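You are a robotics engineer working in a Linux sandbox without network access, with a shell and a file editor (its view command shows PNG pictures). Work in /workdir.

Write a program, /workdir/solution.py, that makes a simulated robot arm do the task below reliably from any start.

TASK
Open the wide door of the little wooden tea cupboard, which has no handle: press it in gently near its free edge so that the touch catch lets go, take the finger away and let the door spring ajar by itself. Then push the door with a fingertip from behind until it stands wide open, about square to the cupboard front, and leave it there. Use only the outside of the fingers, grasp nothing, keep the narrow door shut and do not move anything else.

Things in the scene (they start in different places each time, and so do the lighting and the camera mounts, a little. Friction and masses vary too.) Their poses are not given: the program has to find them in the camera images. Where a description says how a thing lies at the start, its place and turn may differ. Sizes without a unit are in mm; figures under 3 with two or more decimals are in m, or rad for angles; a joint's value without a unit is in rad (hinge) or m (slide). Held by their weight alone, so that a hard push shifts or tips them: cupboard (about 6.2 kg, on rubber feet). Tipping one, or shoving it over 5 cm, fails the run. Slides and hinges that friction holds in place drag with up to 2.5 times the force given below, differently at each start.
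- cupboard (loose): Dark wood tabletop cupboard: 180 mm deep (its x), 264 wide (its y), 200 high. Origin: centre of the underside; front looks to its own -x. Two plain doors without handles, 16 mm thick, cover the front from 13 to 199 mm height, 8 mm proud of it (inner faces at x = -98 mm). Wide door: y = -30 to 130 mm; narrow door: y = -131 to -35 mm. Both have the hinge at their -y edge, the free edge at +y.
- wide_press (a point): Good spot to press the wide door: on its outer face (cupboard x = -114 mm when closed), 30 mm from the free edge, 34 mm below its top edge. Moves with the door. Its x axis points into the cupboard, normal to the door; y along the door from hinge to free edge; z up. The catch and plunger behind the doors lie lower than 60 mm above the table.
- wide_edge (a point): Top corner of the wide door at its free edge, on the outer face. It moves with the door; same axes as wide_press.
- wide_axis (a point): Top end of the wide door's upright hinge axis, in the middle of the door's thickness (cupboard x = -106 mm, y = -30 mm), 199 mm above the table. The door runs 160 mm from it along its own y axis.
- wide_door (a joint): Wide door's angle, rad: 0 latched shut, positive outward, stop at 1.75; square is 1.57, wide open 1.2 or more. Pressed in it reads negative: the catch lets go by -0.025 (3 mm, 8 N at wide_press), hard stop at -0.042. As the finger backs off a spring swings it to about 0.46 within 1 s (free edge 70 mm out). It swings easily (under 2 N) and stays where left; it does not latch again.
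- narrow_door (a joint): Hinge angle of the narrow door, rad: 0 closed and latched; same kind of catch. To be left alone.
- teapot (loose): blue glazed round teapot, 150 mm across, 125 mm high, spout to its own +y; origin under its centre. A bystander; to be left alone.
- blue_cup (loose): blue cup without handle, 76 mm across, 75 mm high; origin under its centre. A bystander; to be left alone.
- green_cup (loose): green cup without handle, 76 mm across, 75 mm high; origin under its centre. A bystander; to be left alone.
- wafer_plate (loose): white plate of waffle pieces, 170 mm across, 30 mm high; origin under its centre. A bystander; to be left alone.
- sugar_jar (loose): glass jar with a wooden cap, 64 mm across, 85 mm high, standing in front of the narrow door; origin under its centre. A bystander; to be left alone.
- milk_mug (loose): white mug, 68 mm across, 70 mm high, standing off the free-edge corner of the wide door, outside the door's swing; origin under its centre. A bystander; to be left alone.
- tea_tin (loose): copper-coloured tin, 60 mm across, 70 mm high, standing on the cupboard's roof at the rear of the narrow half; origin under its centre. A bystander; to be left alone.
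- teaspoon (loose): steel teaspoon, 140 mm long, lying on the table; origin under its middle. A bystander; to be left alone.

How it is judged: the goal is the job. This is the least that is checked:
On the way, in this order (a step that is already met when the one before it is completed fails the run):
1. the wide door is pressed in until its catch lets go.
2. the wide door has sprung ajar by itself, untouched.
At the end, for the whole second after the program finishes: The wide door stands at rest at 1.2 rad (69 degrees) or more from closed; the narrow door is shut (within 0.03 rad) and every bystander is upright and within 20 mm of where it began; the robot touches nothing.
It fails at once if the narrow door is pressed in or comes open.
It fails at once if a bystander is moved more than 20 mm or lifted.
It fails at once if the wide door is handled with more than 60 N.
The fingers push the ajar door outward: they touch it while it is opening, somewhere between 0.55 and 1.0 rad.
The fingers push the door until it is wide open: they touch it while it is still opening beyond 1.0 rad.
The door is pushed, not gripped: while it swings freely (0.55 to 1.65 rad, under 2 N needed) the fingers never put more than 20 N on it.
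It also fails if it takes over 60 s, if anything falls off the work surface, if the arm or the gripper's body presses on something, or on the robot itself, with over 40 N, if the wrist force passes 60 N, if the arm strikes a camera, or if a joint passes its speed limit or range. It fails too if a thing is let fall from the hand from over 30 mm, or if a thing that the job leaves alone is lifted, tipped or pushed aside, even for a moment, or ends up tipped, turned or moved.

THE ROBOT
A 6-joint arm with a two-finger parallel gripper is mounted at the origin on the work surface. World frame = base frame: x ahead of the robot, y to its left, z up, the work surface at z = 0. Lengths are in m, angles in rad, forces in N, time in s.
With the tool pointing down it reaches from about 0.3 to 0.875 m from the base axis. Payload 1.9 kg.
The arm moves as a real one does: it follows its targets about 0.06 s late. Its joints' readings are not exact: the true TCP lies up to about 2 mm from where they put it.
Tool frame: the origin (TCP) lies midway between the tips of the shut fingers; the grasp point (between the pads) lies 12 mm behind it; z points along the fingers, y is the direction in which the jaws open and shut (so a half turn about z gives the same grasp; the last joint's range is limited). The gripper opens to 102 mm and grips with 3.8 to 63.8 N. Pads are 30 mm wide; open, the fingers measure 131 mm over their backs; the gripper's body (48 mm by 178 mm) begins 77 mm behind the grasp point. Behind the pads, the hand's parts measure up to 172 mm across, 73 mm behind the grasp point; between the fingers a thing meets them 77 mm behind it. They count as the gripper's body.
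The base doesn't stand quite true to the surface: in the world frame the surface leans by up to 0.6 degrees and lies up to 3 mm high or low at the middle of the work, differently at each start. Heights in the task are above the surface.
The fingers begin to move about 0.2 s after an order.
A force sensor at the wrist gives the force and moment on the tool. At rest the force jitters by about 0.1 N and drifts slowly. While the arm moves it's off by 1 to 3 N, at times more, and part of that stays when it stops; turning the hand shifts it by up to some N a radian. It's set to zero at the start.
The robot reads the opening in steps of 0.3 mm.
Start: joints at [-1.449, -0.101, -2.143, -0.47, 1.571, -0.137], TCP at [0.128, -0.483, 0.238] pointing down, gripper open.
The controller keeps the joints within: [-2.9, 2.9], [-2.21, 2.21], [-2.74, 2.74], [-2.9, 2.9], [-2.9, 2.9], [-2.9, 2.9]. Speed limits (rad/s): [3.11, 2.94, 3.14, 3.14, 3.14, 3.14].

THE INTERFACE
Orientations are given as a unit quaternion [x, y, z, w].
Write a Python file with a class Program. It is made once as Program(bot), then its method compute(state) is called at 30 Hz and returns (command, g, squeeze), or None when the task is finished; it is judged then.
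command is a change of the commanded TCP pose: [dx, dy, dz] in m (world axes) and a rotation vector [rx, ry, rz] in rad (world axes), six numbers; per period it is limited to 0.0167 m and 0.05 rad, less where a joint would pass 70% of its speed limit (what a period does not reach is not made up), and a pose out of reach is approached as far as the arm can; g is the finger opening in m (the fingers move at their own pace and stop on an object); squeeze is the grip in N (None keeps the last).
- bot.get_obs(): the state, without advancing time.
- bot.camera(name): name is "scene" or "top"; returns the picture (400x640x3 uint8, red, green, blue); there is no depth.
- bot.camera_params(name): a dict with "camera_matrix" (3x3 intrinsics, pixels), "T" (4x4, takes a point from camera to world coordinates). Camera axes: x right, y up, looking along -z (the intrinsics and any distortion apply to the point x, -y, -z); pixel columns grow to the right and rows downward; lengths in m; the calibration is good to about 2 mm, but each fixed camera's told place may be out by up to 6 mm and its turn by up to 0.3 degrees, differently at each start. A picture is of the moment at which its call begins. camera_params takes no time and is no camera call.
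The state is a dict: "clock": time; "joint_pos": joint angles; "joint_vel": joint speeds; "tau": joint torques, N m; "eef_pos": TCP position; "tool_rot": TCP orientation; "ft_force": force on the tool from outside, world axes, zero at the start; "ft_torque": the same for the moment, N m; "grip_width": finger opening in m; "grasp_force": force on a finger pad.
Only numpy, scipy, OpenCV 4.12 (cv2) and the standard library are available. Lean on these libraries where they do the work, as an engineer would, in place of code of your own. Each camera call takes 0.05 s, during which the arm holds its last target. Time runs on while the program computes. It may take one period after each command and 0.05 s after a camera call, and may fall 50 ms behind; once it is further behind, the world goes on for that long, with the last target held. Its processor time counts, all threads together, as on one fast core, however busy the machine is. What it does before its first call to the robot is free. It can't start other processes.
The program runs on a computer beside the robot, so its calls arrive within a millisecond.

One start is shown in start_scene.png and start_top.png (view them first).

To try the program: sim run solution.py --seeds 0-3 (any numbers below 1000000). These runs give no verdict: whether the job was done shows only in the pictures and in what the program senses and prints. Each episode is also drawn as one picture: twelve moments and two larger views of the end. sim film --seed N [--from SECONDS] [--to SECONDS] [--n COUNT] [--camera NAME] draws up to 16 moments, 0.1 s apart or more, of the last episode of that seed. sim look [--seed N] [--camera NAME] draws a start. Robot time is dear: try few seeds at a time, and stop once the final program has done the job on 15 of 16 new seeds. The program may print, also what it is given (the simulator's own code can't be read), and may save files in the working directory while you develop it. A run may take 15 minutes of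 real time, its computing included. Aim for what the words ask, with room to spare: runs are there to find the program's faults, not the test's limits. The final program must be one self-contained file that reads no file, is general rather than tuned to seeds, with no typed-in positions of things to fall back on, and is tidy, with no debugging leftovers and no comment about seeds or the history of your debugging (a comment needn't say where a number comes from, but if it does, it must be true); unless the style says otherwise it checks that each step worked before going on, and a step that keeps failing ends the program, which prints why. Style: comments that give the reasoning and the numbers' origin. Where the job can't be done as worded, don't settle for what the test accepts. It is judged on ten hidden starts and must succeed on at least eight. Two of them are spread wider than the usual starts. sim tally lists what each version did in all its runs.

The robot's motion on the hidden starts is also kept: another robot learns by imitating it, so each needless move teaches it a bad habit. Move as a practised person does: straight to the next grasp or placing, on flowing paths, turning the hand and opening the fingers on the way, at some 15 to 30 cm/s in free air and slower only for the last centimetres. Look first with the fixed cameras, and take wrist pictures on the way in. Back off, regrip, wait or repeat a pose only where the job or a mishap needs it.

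View /workdir/start_scene.png

View /workdir/start_top.png

```bash
cd /workdir; ls -la; sim --help; nproc; python3 -c "import sys;print(sys.version)"; pip list 2>/dev/null
```

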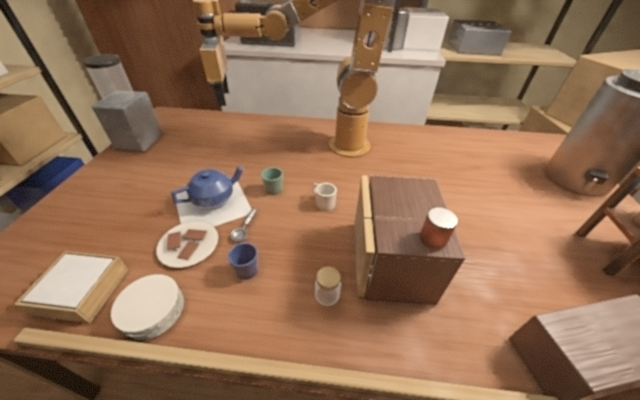

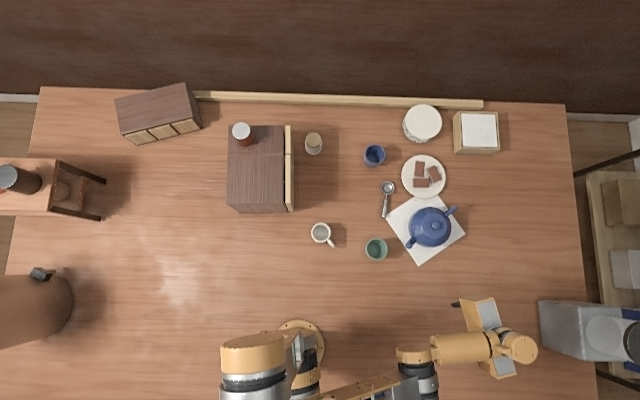

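```text
total 664
drwxr-xr-x  3 agent agent   4096 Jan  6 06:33 .
drwxr-xr-x 23 root  root    4096 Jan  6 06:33 ..
drwxr-xr-x  2 agent agent   4096 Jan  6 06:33 pics
-rw-r--r--  1 agent agent 336379 Jan  1  1970 start_scene.png
-rw-r--r--  1 agent agent 326333 Jan  1  1970 start_top.png
usage: sim [-h] {run,look,film,tally} ...

positional arguments:
  {run,look,film,tally}

options:
  -h, --help            show this help message and exit
4
3.13.15 (main, Aug  5 2026, 12:25:43) [GCC 15.3.0]
```

```bash
cd /workdir; for c in run look film tally; do sim $c --help; done; sim tally; python3 -c "import cv2,scipy,numpy;print(cv2.__version__,scipy.__version__,numpy.__version__)"; for s in 1 2 3; do sim look --seed $s; done; ls pics
```

```text
usage: sim run [-h] [--seeds SEEDS] [--film] program

positional arguments:
  program

options:
  -h, --help     show this help message and exit
  --seeds SEEDS
  --film
usage: sim look [-h] [--seed SEED] [--camera CAMERA]

options:
  -h, --help       show this help message and exit
  --seed SEED
  --camera CAMERA
usage: sim film [-h] [--seed SEED] [--from START] [--to STOP] [--n N]
                [--camera CAMERA]

options:
  -h, --help       show this help message and exit
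  --seed SEED
  --from START
  --to STOP
  --n N
  --camera CAMERA
usage: sim tally [-h] [program]

positional arguments:
  program

options:
  -h, --help  show this help message and exit
no runs yet
4.12.0 1.16.1 2.3.5
picture: /workdir/pics/look_1.png
picture: /workdir/pics/look_2.png
picture: /workdir/pics/look_3.png
look_1.png
look_2.png
look_3.png
```

View /workdir/pics/look_1.png

View /workdir/pics/look_2.png

View /workdir/pics/look_3.png

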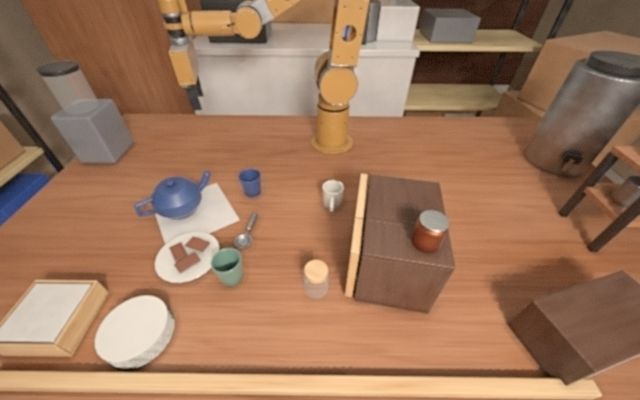

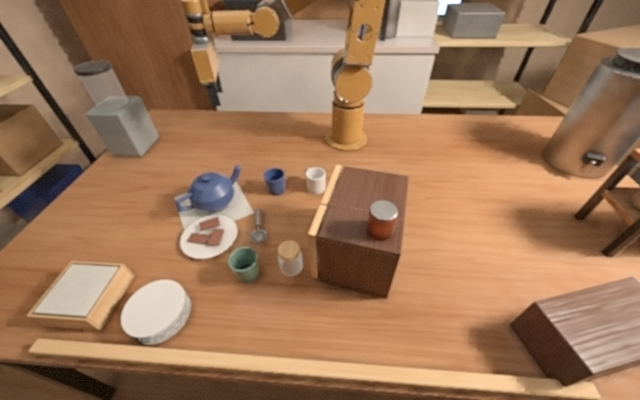

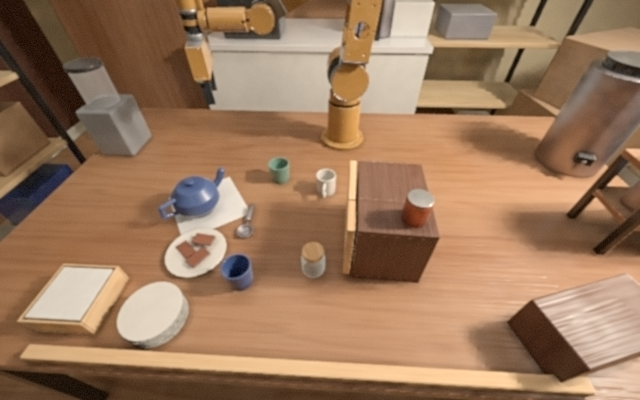

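```bash
cd /workdir; mkdir -p data dev; cat > dev/grab.py <<'E'
import numpy as np, pickle, os, glob
class Program:
    def __init__(s, bot):
        d={}
        for c in ("scene","top"):
            d[c]=(bot.camera(c), bot.camera_params(c))
        d["obs"]=bot.get_obs()
        n=len(glob.glob("/workdir/data/g*.pkl"))
        pickle.dump(d,open(f"/workdir/data/g{n:02d}_{os.getpid()}.pkl","wb"))
        print(n,d["scene"][1],d["top"][1],d["obs"])
    def compute(s,st): return None
E
time sim run dev/grab.py --seeds 0-1; ls data pics
```

```text
seed 0: ran (1.4 s)
  peaks (forces smoothed over 0.04 s; joint_speed as a share of its limit): {'wrist_N': 0.02, 'joint_speed': 0.0}
  printed:
    1 {'camera_matrix': array([[282.65849763,   0.        , 318.68009257],
           [  0.        , 282.65849763, 198.45423452],
           [  0.        ,   0.        ,   1.        ]]), 'T': array([[-0.0644529 , -0.70642311,  0.70484907,  1.07828779],
           [ 0.99784932, -0.05407323,  0.03705148, -0.03140246],
           [ 0.01193944,  0.70572125,  0.708389  ,  0.71181359],
           [ 0.        ,  0.        ,  0.        ,  1.        ]])} {'camera_matrix': array([[343.77140506,   0.        , 321.5901771 ],
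           [  0.        , 343.77140506, 199.09354582],
           [  0.        ,   0.        ,   1.        ]]), 'T': array([[-0.02546184,  0.9776656 , -0.20861848,  0.27596197],
           [-0.99964556, -0.02652353, -0.00229285, -0.0793599 ],
           [-0.00777494,  0.20848616,  0.97799441,  1.25569501],
           [ 0.        ,  0.        ,  0.        ,  1.        ]])} {'clock': 0.1, 'joint_pos': array([-1.44899723, -0.10091875, -2.14342275, -0.46980813,  1.57077779,
           -0.13698592]), 'joint_vel': array([ 0.00321984,  0.00185403,  0.00025121,  0.00157926, -0.00173523,
            0.0019145 ]), 'tau': array([-4.38926061e-02, -1.54273380e+01,  1.93101279e+01, -4.49852617e+00,
           -2.56877306e-03,  2.16743162e-03]), 'eef_pos': array([ 0.12790692, -0.48283682,  0.23770589]), 'tool_rot': array([ 7.92434568e-01, -6.09956189e-01, -6.73073209e-04, -6.70165199e-04]), 'ft_force': array([-0.00853188, -0.06683623,  0.00928824]), 'ft_torque': array([-0.00237661,  0.00423653,  0.00087563]), 'grasp_force': 0.0, 'grip_width': 0.10207000000000001}
seed 1: ran (1.4 s)
  peaks (forces smoothed over 0.04 s; joint_speed as a share of its limit): {'wrist_N': 0.02, 'joint_speed': 0.0}
  printed:
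    0 {'camera_matrix': array([[282.65849763,   0.        , 318.68009257],
           [  0.        , 282.65849763, 198.45423452],
           [  0.        ,   0.        ,   1.        ]]), 'T': array([[-0.01158781, -0.68105486,  0.7321407 ,  1.08648273],
           [ 0.99990708, -0.01315007,  0.00359332, -0.04848945],
           [ 0.00718046,  0.73211431,  0.68114395,  0.66575148],
           [ 0.        ,  0.        ,  0.        ,  1.        ]])} {'camera_matrix': array([[343.77140506,   0.        , 321.5901771 ],
           [  0.        , 343.77140506, 199.09354582],
           [  0.        ,   0.        ,   1.        ]]), 'T': array([[-4.00644948e-02,  9.77207184e-01, -2.08472915e-01,
             2.68801165e-01],
           [-9.99159146e-01, -4.09996819e-02, -1.64900639e-04,
            -6.10991061e-02],
           [-8.70846530e-03,  2.08291013e-01,  9.78028127e-01,
             1.27598915e+00],
           [ 0.00000000e+00,  0.00000000e+00,  0.00000000e+00,
             1.00000000e+00]])} {'clock': 0.1, 'joint_pos': array([-1.44900231, -0.10089637, -2.14341731, -0.46977506,  1.57079713,
           -0.13703279]), 'joint_vel': array([-0.00127376, -0.00113094, -0.00176233, -0.00161252,  0.00088554,
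            0.00074714]), 'tau': array([ 1.22061768e-01, -1.55572171e+01,  1.92723230e+01, -4.49332762e+00,
            9.67585420e-03,  3.04945041e-03]), 'eef_pos': array([ 0.12790824, -0.4828301 ,  0.23769073]), 'tool_rot': array([ 7.92447289e-01, -6.09939623e-01, -6.83714176e-04, -6.94787787e-04]), 'ft_force': array([ 0.11379067, -0.00800509,  0.03022481]), 'ft_torque': array([ 0.00287818, -0.00279995,  0.00038051]), 'grasp_force': 0.0, 'grip_width': 0.10207000000000001}
2 run
data:
g00_1046.pkl
g01_1045.pkl

pics:
look_1.png
look_2.png
look_3.png

real	0m3.708s
user	0m0.036s
sys	0m0.008s
```

```bash
cd /workdir; rm data/*; cat > dev/grab.py <<'E'
import numpy as np, pickle, os, glob
class Program:
    def __init__(s, bot):
        d={}
        for c in ("scene","top"):
            d[c]=(bot.camera(c), bot.camera_params(c))
        d["obs"]=bot.get_obs()
        tag="%05d"%(abs(d["top"][1]["T"][0,3])*1e7%1e5)
        pickle.dump(d,open(f"/workdir/data/t{tag}.pkl","wb"))
        print("TAG",tag)
    def compute(s,st): return None
E
sim run dev/grab.py --seeds 0-23 > dev/grab.log; awk '/^seed/{s=$2+0} /TAG/{printf "mv data/t%s.pkl data/s%02d.pkl\n",$2,s}' dev/grab.log | sh; ls data
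cat > dev/mont.py <<'E'
import pickle,glob,cv2,numpy as np
fs=sorted(glob.glob('data/s*.pkl'))
ims=[pickle.load(open(f,'rb'))['top'][0][60:310,160:480] for f in fs]
cv2.imwrite('pics/m.png',np.vstack([np.hstack(ims[i:i+6]) for i in range(0,24,6)])[...,::-1])
d=pickle.load(open(fs[0],'rb'))
a=cv2.resize(d['top'][0][100:260,200:360],None,fx=5,fy=5,interpolation=cv2.INTER_CUBIC)
b=cv2.resize(d['scene'][0][160:320,310:470],None,fx=5,fy=5,interpolation=cv2.INTER_CUBIC)
cv2.imwrite('pics/z.png',np.hstack([a,b])[...,::-1])
E
python3 dev/mont.py
```

View /workdir/pics/m.png

View /workdir/pics/z.png

```text
s00.pkl
s01.pkl
s02.pkl
s03.pkl
s04.pkl
s05.pkl
s06.pkl
s07.pkl
s08.pkl
s09.pkl
s10.pkl
s11.pkl
s12.pkl
s13.pkl
s14.pkl
s15.pkl
s16.pkl
s17.pkl
s18.pkl
s19.pkl
s20.pkl
s21.pkl
s22.pkl
s23.pkl
```

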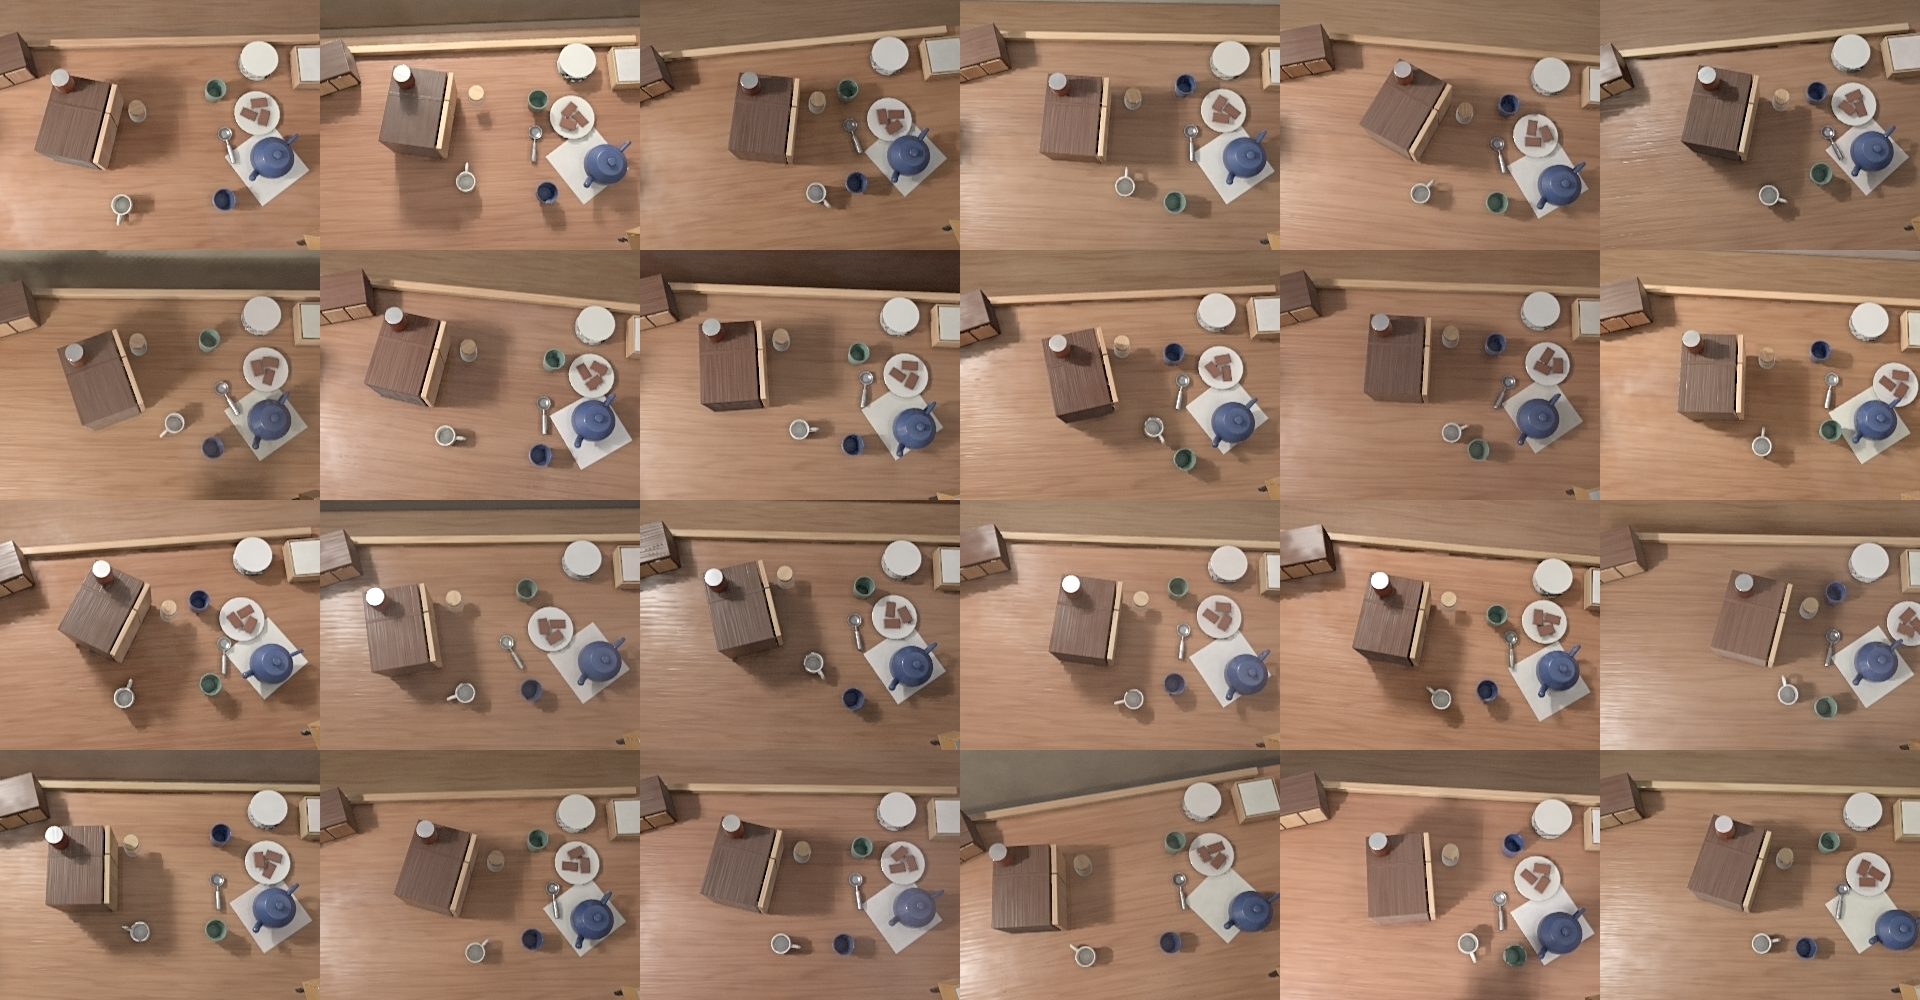

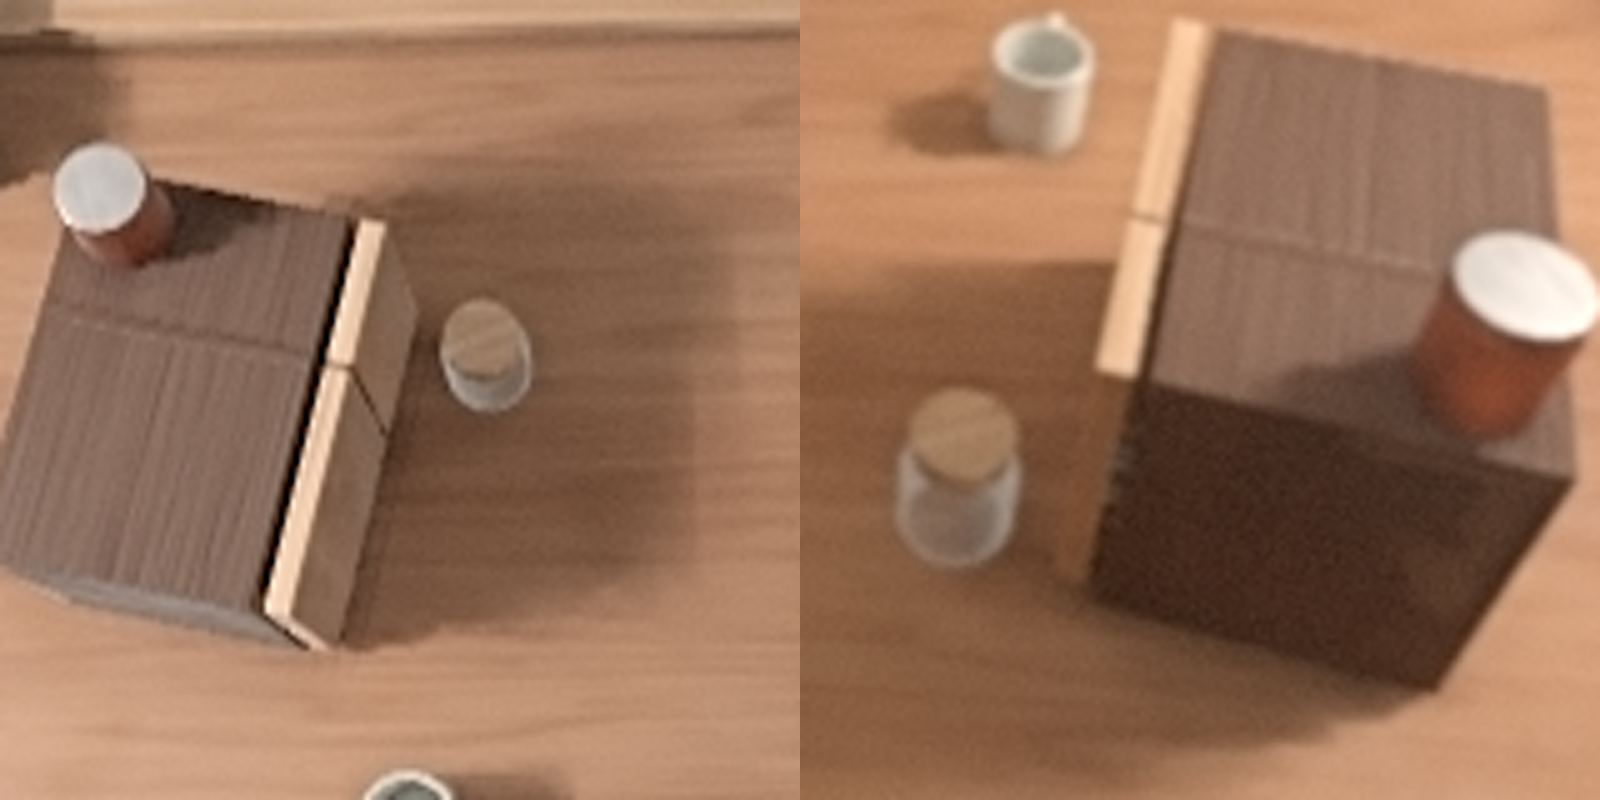

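```bash
cd /workdir; cat > dev/vis.py <<'E'
import cv2
import numpy as np
from scipy.ndimage import map_coordinates
from scipy.optimize import minimize

cv2.setNumThreads(1)

# ---- Cupboard, in its own frame (m), from the task's description ----
TOP_Z = 0.199                      # top edge of the doors; the roof is 1 mm higher
HALF_DEPTH, HALF_WIDTH = 0.090, 0.132
DOOR_OUT, DOOR_IN = -0.114, -0.098  # x of the shut doors' outer and inner faces
HINGE = np.array([-0.106, -0.030])
DOOR_LENGTH, DOOR_HALF = 0.160, 0.008
REACH = (0.30, 0.875)

def rot2(a):
    return np.array([[np.cos(a), -np.sin(a)], [np.sin(a), np.cos(a)]])

def place(pose, xy):
    """Points of a frame with planar pose (x, y, yaw), in its parent frame."""
    return np.asarray(xy) @ rot2(pose[2]).T + pose[:2]

class View:
    """One picture, read on the level plane through the top of the doors."""

    def __init__(self, bot, name):
        rgb = bot.camera(name)
        params = bot.camera_params(name)
        to_camera = np.diag([1.0, -1.0, -1.0]) @ np.linalg.inv(params["T"])[:3]
        plane = np.array([[1, 0, 0], [0, 1, 0], [0, 0, TOP_Z], [0, 0, 1]])
        self.homography = params["camera_matrix"] @ to_camera @ plane
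        # Log brightness: a difference is then a contrast, whatever the lighting.
        self.image = np.log(cv2.cvtColor(rgb, cv2.COLOR_RGB2GRAY).astype(np.float32) + 20.0)

    def pixels(self, xy):
        return cv2.perspectiveTransform(xy.reshape(-1, 1, 2), self.homography).reshape(xy.shape)

    def sample(self, xy):
        uv = self.pixels(xy)
        return map_coordinates(self.image, [uv[..., 1], uv[..., 0]], order=1, mode="nearest")

    def plan(self, corner, size, cell):
        grid = np.array([[cell, 0, corner[0]], [0, cell, corner[1]], [0, 0, 1]])
        return cv2.warpPerspective(self.image, self.homography @ grid, size,
                                   flags=cv2.INTER_LINEAR | cv2.WARP_INVERSE_MAP, borderMode=cv2.BORDER_REPLICATE)

def outline(step):
    """Point pairs across the edges of the cupboard's top: (bright side, dark side, weight)."""
    edges = [  # from, to, direction of the brighter side, samples
        ((DOOR_IN, -0.125), (DOOR_IN, 0.125), (-1, 0), 30),
        ((DOOR_OUT, -0.125), (DOOR_OUT, 0.125), (1, 0), 30),
        ((-0.109, 0.130), (-0.103, 0.130), (0, -1), 6),
        ((-0.109, -0.131), (-0.103, -0.131), (0, 1), 6),
        ((-0.109, -0.0325 + step), (-0.103, -0.0325 + step), (0, 1), 6),
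        ((-0.109, -0.0325 - step), (-0.103, -0.0325 - step), (0, -1), 6),
    ]
    n = [e[3] for e in edges]
    pts = np.vstack([np.linspace(a, b, k) for a, b, _, k in edges])
    nrm = np.repeat([e[2] for e in edges], n, axis=0) * step
    return np.stack([pts + nrm, pts - nrm])

def candidates(views, count=4):
    cell, half = 0.006, 30
    corner, size = np.array([0.0, -0.75]), (175, 250)
    plan = sum(v.plan(corner, size, cell) for v in views)
    plan = cv2.GaussianBlur(plan, (0, 0), 0.8) - cv2.GaussianBlur(plan, (0, 0), 8)
    y, x = np.mgrid[-half:half + 1, -half:half + 1] * cell
    t = np.zeros(x.shape, np.float32)
    t[(abs(x) < HALF_DEPTH + 0.01) & (abs(y) < HALF_WIDTH)] = -0.5
    t[(abs(x - HINGE[0]) < DOOR_HALF+.002) & (abs(y) < HALF_WIDTH)] = 1.5
    t = cv2.GaussianBlur(t, (0, 0), 0.8) - cv2.GaussianBlur(t, (0, 0), 8, borderType=cv2.BORDER_CONSTANT)
    found = []
    for deg in range(0, 360, 5):
        turned = cv2.warpAffine(t, cv2.getRotationMatrix2D((half, half), -deg, 1), t.shape)
        _, score, _, at = cv2.minMaxLoc(cv2.matchTemplate(plan, turned, cv2.TM_CCOEFF_NORMED))
        found.append((score, *(corner + (np.array(at) + half) * cell), np.radians(deg)))
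    return sorted(found, reverse=True)

def refine(view, pose):
    for step in (0.007, 0.003):
        pairs = outline(step)
        def cost(p):
            b, d = view.sample(place(p, pairs))
            return -np.mean(np.tanh((b - d) / 0.4))
        r = minimize(cost, pose, method="Nelder-Mead", options=dict(
            initial_simplex=pose + np.vstack([np.zeros(3), np.diag([step, step, 5 * step])]), xatol=3e-4, fatol=1e-3))
        pose = r.x
    return pose, -r.fun
E
cat > dev/tv.py <<'E'
import sys,pickle,glob,time; sys.path.insert(0,'dev')
from vis import *
class B:
    def __init__(s,d): s.d=d
    def camera(s,n): return s.d[n][0]
    def camera_params(s,n): return s.d[n][1]
tiles=[]
for f in sorted(glob.glob('data/s*.pkl')):
    d=pickle.load(open(f,'rb')); t=time.process_time()
    vs=[View(B(d),n) for n in('top','scene')]
    c=candidates(vs); p=np.array(c[0][1:]); t1=time.process_time()-t
    other=[k for k in c if np.hypot(k[1]-p[0],k[2]-p[1])>.08][0]
    r=[refine(v,p) for v in vs]
    print(f,np.round(c[0],3),'2nd %.2f'%other[0],np.round((r[0][0]-p)*1000),np.round((r[1][0]-r[0][0])*1000),'%.2f %.2f'%(r[0][1],r[1][1]),'t %.2f %.2f'%(t1,time.process_time()-t))
    row=[]
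    for v,n,(q,_) in zip(vs,('top','scene'),r):
        c0=v.pixels(place(q,np.array([[-.02,0.]])))[0].astype(int)-[75,75]
        im=cv2.resize(d[n][0][c0[1]:c0[1]+150,c0[0]:c0[0]+150],None,fx=2,fy=2,interpolation=cv2.INTER_CUBIC)
        for poly in ([[-.09,-.132],[.09,-.132],[.09,.132],[-.09,.132]],[[-.114,-.03],[-.098,-.03],[-.098,.13],[-.114,.13]]):
            uv=(v.pixels(place(q,np.array(poly)))-c0+.5)*2-.5
            cv2.polylines(im,[(uv*16).astype(np.int32)],True,(0,255,0),1,cv2.LINE_AA,4)
        row.append(im)
    tiles.append(np.hstack(row))
cv2.imwrite('pics/m.png',np.vstack([np.hstack(tiles[i:i+3]) for i in range(0,12,3)])[...,::-1])
E
python3 dev/tv.py
```

View /workdir/pics/m.png

```text
data/s00.pkl [0.534 0.582 0.198 1.309] 2nd 0.53 [ 3.  8. 25.] [ 12.  -6. -10.] 0.86 0.43 t 0.05 0.08
data/s01.pkl [ 0.588  0.582 -0.054  4.538] 2nd 0.53 [3. 5. 1.] [10. -9. -4.] 0.76 0.69 t 0.04 0.06
data/s02.pkl [0.646 0.6   0.048 1.396] 2nd 0.53 [  6.   3. -29.] [-5.  3. -8.] 0.87 0.63 t 0.04 0.05
data/s03.pkl [0.582 0.546 0.114 1.571] 2nd 0.55 [ 15.   3. -43.] [  4.   4. -10.] 0.85 0.68 t 0.04 0.05
data/s04.pkl [0.577 0.612 0.078 1.134] 2nd 0.50 [ 2.  4. 19.] [-5.  2. 10.] 0.85 0.52 t 0.04 0.05
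data/s05.pkl [0.566 0.582 0.066 1.309] 2nd 0.51 [ 19.  -1. -30.] [15. -5.  1.] 0.71 0.64 t 0.04 0.05
data/s06.pkl [0.551 0.546 0.132 1.92 ] 2nd 0.52 [-0.  2. 19.] [ 1.  2. -5.] 0.85 0.68 t 0.04 0.05
data/s07.pkl [0.588 0.57  0.006 4.625] 2nd 0.49 [  0.   0. -28.] [ -3.   4. -12.] 0.76 0.67 t 0.04 0.05
data/s08.pkl [0.518 0.594 0.156 1.658] 2nd 0.51 [-7.  4. 16.] [ 9.  2. -5.] 0.84 0.70 t 0.04 0.05
data/s09.pkl [0.584 0.546 0.072 1.745] 2nd 0.46 [12.  6.  8.] [14.  4. -7.] 0.61 0.65 t 0.04 0.05
data/s10.pkl [0.643 0.588 0.078 1.571] 2nd 0.53 [  9.   1. -21.] [ 1.  6. -9.] 0.83 0.52 t 0.04 0.06
data/s11.pkl [0.605 0.528 0.12  1.571] 2nd 0.54 [-3.  8. 47.] [24. -3. -7.] 0.66 0.66 t 0.04 0.06
data/s12.pkl [0.522 0.606 0.126 1.047] 2nd 0.45 [10. -1. -3.] [-0.  1. -9.] 0.64 0.42 t 0.04 0.05
data/s13.pkl [0.59  0.576 0.006 4.887] 2nd 0.56 [  2.   3. -12.] [-7. -2. -6.] 0.77 0.64 t 0.04 0.05
data/s14.pkl [ 0.483  0.642 -0.066  4.974] 2nd 0.45 [ 5.  4. 18.] [  1.  -3. -11.] 0.75 0.63 t 0.04 0.05
data/s15.pkl [ 0.534  0.57  -0.138  4.625] 2nd 0.53 [-28.   6.   1.] [54. -8. -3.] 0.75 0.56 t 0.04 0.05
data/s16.pkl [0.379 0.186 0.354 0.   ] 2nd 0.38 [ 14. -11. -47.] [ 0. 18. 60.] 0.06 0.13 t 0.04 0.05
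data/s17.pkl [ 0.515  0.57  -0.006  1.396] 2nd 0.50 [  0.   3. -55.] [10. -5. -2.] 0.87 0.59 t 0.04 0.05
data/s18.pkl [0.535 0.6   0.018 4.712] 2nd 0.47 [-34.   3.  51.] [ 14.   1. -10.] 0.76 0.61 t 0.04 0.05
data/s19.pkl [0.588 0.582 0.084 1.309] 2nd 0.52 [ 19.   1. -31.] [-6. -3. -8.] 0.82 0.55 t 0.04 0.05
data/s20.pkl [0.563 0.582 0.12  1.396] 2nd 0.51 [  2.   5. -57.] [ 0.  2. -7.] 0.87 0.59 t 0.04 0.05
data/s21.pkl [0.505 0.552 0.024 4.538] 2nd 0.43 [11.  3. 52.] [-8. -6. -4.] 0.76 0.63 t 0.04 0.05
data/s22.pkl [0.533 0.534 0.09  1.745] 2nd 0.42 [  2.   2. -29.] [ 0.  7. -9.] 0.83 0.63 t 0.04 0.05
data/s23.pkl [0.571 0.576 0.048 1.309] 2nd 0.50 [  8.   1. -24.] [-6.  7.  1.] 0.87 0.58 t 0.04 0.06
```

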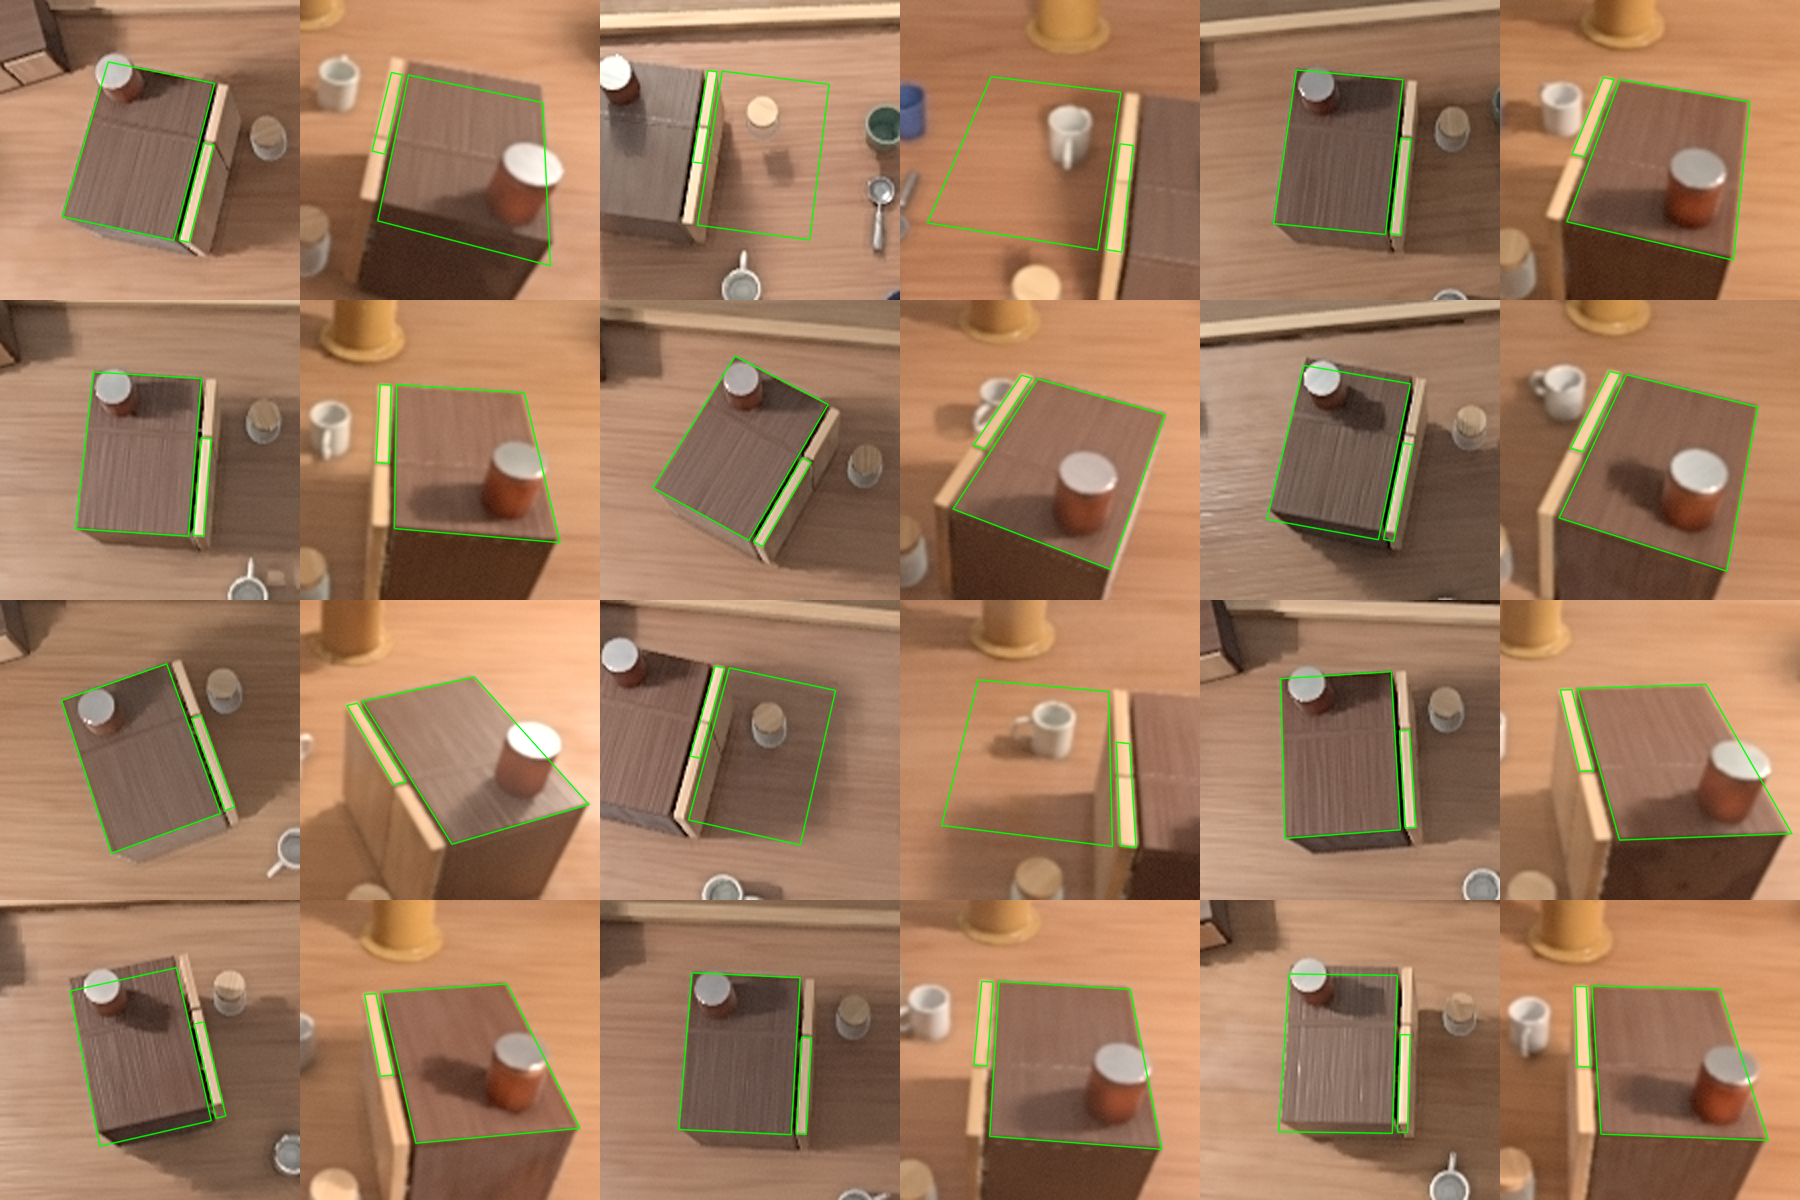

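```bash
cd /workdir; cat > dev/vis.py <<'E'
import cv2
import numpy as np
from scipy.optimize import minimize

cv2.setNumThreads(1)

# ---- Cupboard, in its own frame (m), from the task's description ----
TOP_Z = 0.199                      # top edge of the doors; the roof is 1 mm higher
HALF_DEPTH, HALF_WIDTH = 0.090, 0.132
DOOR_OUT, DOOR_IN = -0.114, -0.098  # x of the shut doors' outer and inner faces
HINGE = np.array([-0.106, -0.030])
DOOR_LENGTH, DOOR_HALF = 0.160, 0.008
REACH = (0.30, 0.875)

def rot2(a):
    return np.array([[np.cos(a), -np.sin(a)], [np.sin(a), np.cos(a)]])

def place(pose, xy):
    """Points of a frame with planar pose (x, y, yaw), in its parent frame."""
    return np.asarray(xy) @ rot2(pose[2]).T + pose[:2]

class View:
    """One picture, read on the level plane through the top of the doors."""

    def __init__(self, bot, name):
        rgb = bot.camera(name)
        params = bot.camera_params(name)
        to_camera = np.diag([1.0, -1.0, -1.0]) @ np.linalg.inv(params["T"])[:3]
        plane = np.array([[1, 0, 0], [0, 1, 0], [0, 0, TOP_Z], [0, 0, 1]])
        self.homography = params["camera_matrix"] @ to_camera @ plane
        log = np.log(rgb.astype(np.float32) + 20.0)
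        self.image = cv2.transform(log, np.array([[0.3, 0.6, 0.1], [2.0, 0.0, -2.0]]))

    def pixels(self, xy):
        return cv2.perspectiveTransform(xy.reshape(-1, 1, 2), self.homography).reshape(xy.shape)

    def sample(self, xy):
        uv = self.pixels(xy).reshape(-1, xy.shape[-2], 2).astype(np.float32)
        return cv2.remap(self.image, uv, None, cv2.INTER_LINEAR, borderMode=cv2.BORDER_REPLICATE).reshape(xy.shape)

    def plan(self, corner, size, cell):
        grid = np.array([[cell, 0, corner[0]], [0, cell, corner[1]], [0, 0, 1]])
        return cv2.warpPerspective(self.image[...,0], self.homography @ grid, size,
                                   flags=cv2.INTER_LINEAR | cv2.WARP_INVERSE_MAP, borderMode=cv2.BORDER_REPLICATE)

def edge_points(edges):
    pts = np.vstack([np.linspace(a, b, k) for a, b, _, k in edges])
    return pts, np.repeat([e[2] for e in edges], [e[3] for e in edges], axis=0)

STRIP = edge_points([  # from, to, direction of the brighter side, samples
        ((DOOR_IN, -0.125), (DOOR_IN, 0.125), (-1, 0), 24),
        ((DOOR_OUT, -0.125), (DOOR_OUT, 0.125), (1, 0), 24),
        ((-0.109, 0.130), (-0.103, 0.130), (0, -1), 5),
        ((-0.109, -0.131), (-0.103, -0.131), (0, 1), 5),
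        ((-0.109, -0.030), (-0.103, -0.030), (0, 1), 3),
        ((-0.109, -0.035), (-0.103, -0.035), (0, -1), 3),
    ])
ROOF = edge_points([
        ((-0.08, HALF_WIDTH), (0.08, HALF_WIDTH), (0, 1), 16),
        ((-0.08, -HALF_WIDTH), (0.02, -HALF_WIDTH), (0, -1), 12),
        ((HALF_DEPTH, -0.04), (HALF_DEPTH, 0.125), (1, 0), 16),
    ])

def fit_score(view, poses, step):
    poses = np.atleast_2d(poses)
    pts, nrm = (np.vstack(p) for p in zip(STRIP, ROOF))
    pairs = np.stack([pts + step * nrm, pts - step * nrm])
    a, b = view.sample(np.stack([place(p, pairs) for p in poses], axis=1))
    d = (a - b) / 0.4
    n = len(STRIP[0])
    return (np.tanh(d[:, :n, 0]).sum(1) + np.tanh(np.linalg.norm(d[:, n:], axis=2)).sum(1)) / len(pts)

def candidates(views, count=4):
    cell, half = 0.006, 24
    corner, size = np.array([0.0, -0.75]), (175, 250)
    plans = [v.plan(corner, size, cell) for v in views]
    plans = [np.tanh((p - cv2.GaussianBlur(p, (0, 0), 3)) / 0.3) for p in plans]
    y, x = np.mgrid[-half:half + 1, -half:half + 1] * cell
    t = ((abs(x) < DOOR_HALF) & (abs(y) < HALF_WIDTH)).astype(np.float32)
    t -= cv2.GaussianBlur(t, (0, 0), 2, borderType=cv2.BORDER_CONSTANT)
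    angles = np.arange(0, 180, 4)
    maps = []
    for deg in angles:
        turned = cv2.warpAffine(t, cv2.getRotationMatrix2D((half, half), -float(deg), 1), t.shape)
        maps.append(np.minimum(*[cv2.dilate(cv2.matchTemplate(p, turned, cv2.TM_CCORR), np.ones((3, 3))) for p in plans]))
    maps = np.array(maps)
    best, which = maps.max(0), maps.argmax(0)
    found = []
    for _ in range(count):
        _, score, _, at = cv2.minMaxLoc(best)
        cv2.circle(best, at, 10, 0, -1)
        middle = corner + (np.array(at) + half) * cell
        for yaw in np.radians(angles[which[at[::-1]]] + np.array([0, 180])):
            found.append((score,np.append(middle - rot2(yaw) @ [HINGE[0], 0], yaw)))
    return found

def refine(view, pose):
    shifts = np.mgrid[-0.012:0.0121:0.004, -0.04:0.0401:0.004].reshape(2, -1).T
    grid = np.array([[*xy, pose[2]] for xy in place(pose, shifts)])
    pose = grid[np.argmax(fit_score(view, grid, 0.005))]
    r = minimize(lambda p: -fit_score(view, p, 0.003)[0], pose, method="Nelder-Mead", options=dict(
            initial_simplex=pose + np.vstack([np.zeros(3), np.diag([0.004, 0.004, 0.03])]), xatol=5e-4, fatol=2e-3))
    return r.x, -r.fun
E
python3 - <<'E'
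s=open('dev/tv.py').read()
a=s.index("    c=candidates"); b=s.index("    row=[]")
s=s[:a]+'''    c=candidates(vs); t1=time.process_time()-t
    rs=[[refine(v,p) for v in vs] for _,p in c]
    sc=[r[0][1]+r[1][1] for r in rs]; k=int(np.argmax(sc)); r=rs[k]
    print(f,k,np.round([x[0] for x in c[::2]],1),np.round(r[0][0],3),'best %.2f'%sc[k],np.round(sorted(sc)[::-1][1:3],2),np.round((r[1][0]-r[0][0])*1000),'%.2f %.2f'%(r[0][1],r[1][1]),'t %.2f %.2f'%(t1,time.process_time()-t))
'''+s[b:]
s=s.replace("range(0,12,3)","range(0,24,4)").replace("i+3","i+4")
open('dev/tv.py','w').write(s)
E
python3 dev/tv.py
```

View /workdir/pics/m.png

```text
data/s00.pkl 0 [52.  47.6 42.  35.7] [0.585 0.207 1.336] best 1.24 [1.11 0.89] [-17.   0.  -3.] 0.76 0.49 t 0.07 0.21
data/s01.pkl 0 [63.6 47.7 45.6 34.9] [0.622 0.16  1.391] best 1.37 [1.15 1.12] [ 10. -10.   7.] 0.73 0.64 t 0.06 0.20
data/s02.pkl 0 [48.5 39.9 34.6 33.6] [0.607 0.051 1.364] best 1.34 [1.13 1.08] [-6.  2.  3.] 0.72 0.62 t 0.06 0.21
data/s03.pkl 0 [51.7 49.5 40.3 35.8] [0.562 0.116 1.526] best 1.33 [1.14 0.99] [ 3.  5. -8.] 0.73 0.60 t 0.06 0.20
data/s04.pkl 0 [42.8 35.2 31.  25. ] [0.613 0.082 1.158] best 1.28 [1.09 0.89] [-4.  2. 10.] 0.73 0.55 t 0.06 0.21
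data/s05.pkl 0 [60.4 48.  45.7 32.2] [0.614 0.061 1.278] best 1.41 [1.19 1.09] [ 2. -1.  8.] 0.79 0.62 t 0.06 0.20
data/s06.pkl 0 [56.  46.9 40.8 33.6] [0.546 0.134 1.94 ] best 1.31 [0.95 0.92] [ 1.  2. -2.] 0.74 0.57 t 0.06 0.20
data/s07.pkl 0 [60.  47.6 43.8 33.3] [0.594 0.217 1.448] best 1.31 [1.15 1.12] [-5.  4. -2.] 0.72 0.59 t 0.06 0.20
data/s08.pkl 0 [54.8 50.  41.  34.5] [0.587 0.159 1.671] best 1.38 [1.38 0.96] [ 8.  3. -5.] 0.79 0.58 t 0.04 0.13
data/s09.pkl 0 [59.6 46.5 42.8 32.2] [0.579 0.082 1.759] best 1.35 [1.35 1.01] [-7.  0. -8.] 0.75 0.60 t 0.04 0.14
data/s10.pkl 2 [41.2 41.2 32.1 25. ] [0.597 0.079 1.547] best 1.26 [1.1 0.9] [0. 6. 1.] 0.70 0.56 t 0.06 0.16
data/s11.pkl 0 [57.2 45.7 41.4 32.8] [0.541 0.128 1.608] best 1.27 [1.26 0.91] [ 8. -3.  4.] 0.68 0.58 t 0.04 0.14
data/s12.pkl 0 [50.6 41.9 38.3 29.8] [0.627 0.118 1.051] best 1.24 [1.24 0.93] [  4.  -0. -11.] 0.71 0.52 t 0.04 0.14
data/s13.pkl 0 [60.8 46.8 42.7 31. ] [0.543 0.219 1.732] best 1.33 [1.11 1.09] [-7. -3. -3.] 0.75 0.58 t 0.05 0.16
data/s14.pkl 0 [57.4 48.  42.6 32.6] [0.589 0.142 1.844] best 1.29 [1.   0.94] [ 2. -3. -3.] 0.74 0.55 t 0.04 0.16
data/s15.pkl 0 [61.4 45.6 44.7 33.1] [0.56  0.079 1.48 ] best 1.35 [1.28 1.12] [ 4. -4. -5.] 0.75 0.60 t 0.05 0.13
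data/s16.pkl 0 [56.6 44.9 41.5 35.9] [0.578 0.125 1.491] best 1.36 [1.03 1.02] [ 8.  8. -5.] 0.78 0.58 t 0.05 0.14
data/s17.pkl 0 [48.  37.8 36.9 29.6] [ 0.571 -0.003  1.34 ] best 1.23 [1.05 0.99] [ 9. -6.  2.] 0.69 0.54 t 0.05 0.13
data/s18.pkl 0 [58.6 45.9 40.8 29.2] [0.556 0.232 1.618] best 1.31 [1.31 1.22] [ 3. -0. -7.] 0.75 0.56 t 0.05 0.15
data/s19.pkl 0 [44.1 38.  32.7 30.4] [0.602 0.085 1.279] best 1.28 [1.06 1.03] [-7. -4. -5.] 0.70 0.58 t 0.04 0.14
data/s20.pkl 0 [51.4 45.  34.6 32.4] [0.583 0.125 1.346] best 1.28 [1.04 1.01] [  1.   1. -12.] 0.71 0.56 t 0.05 0.17
data/s21.pkl 0 [56.7 48.  44.6 30.6] [0.589 0.238 1.445] best 1.39 [0.95 0.93] [-11.  -6.   4.] 0.77 0.63 t 0.05 0.17
data/s22.pkl 0 [47.1 39.3 35.7 29.5] [0.536 0.092 1.711] best 1.23 [0.94 0.93] [ 0.  7. -5.] 0.72 0.51 t 0.05 0.15
data/s23.pkl 0 [47.  39.2 35.9 31.2] [0.584 0.049 1.285] best 1.29 [1.29 1.09] [-6.  7. -1.] 0.73 0.56 t 0.04 0.14
```

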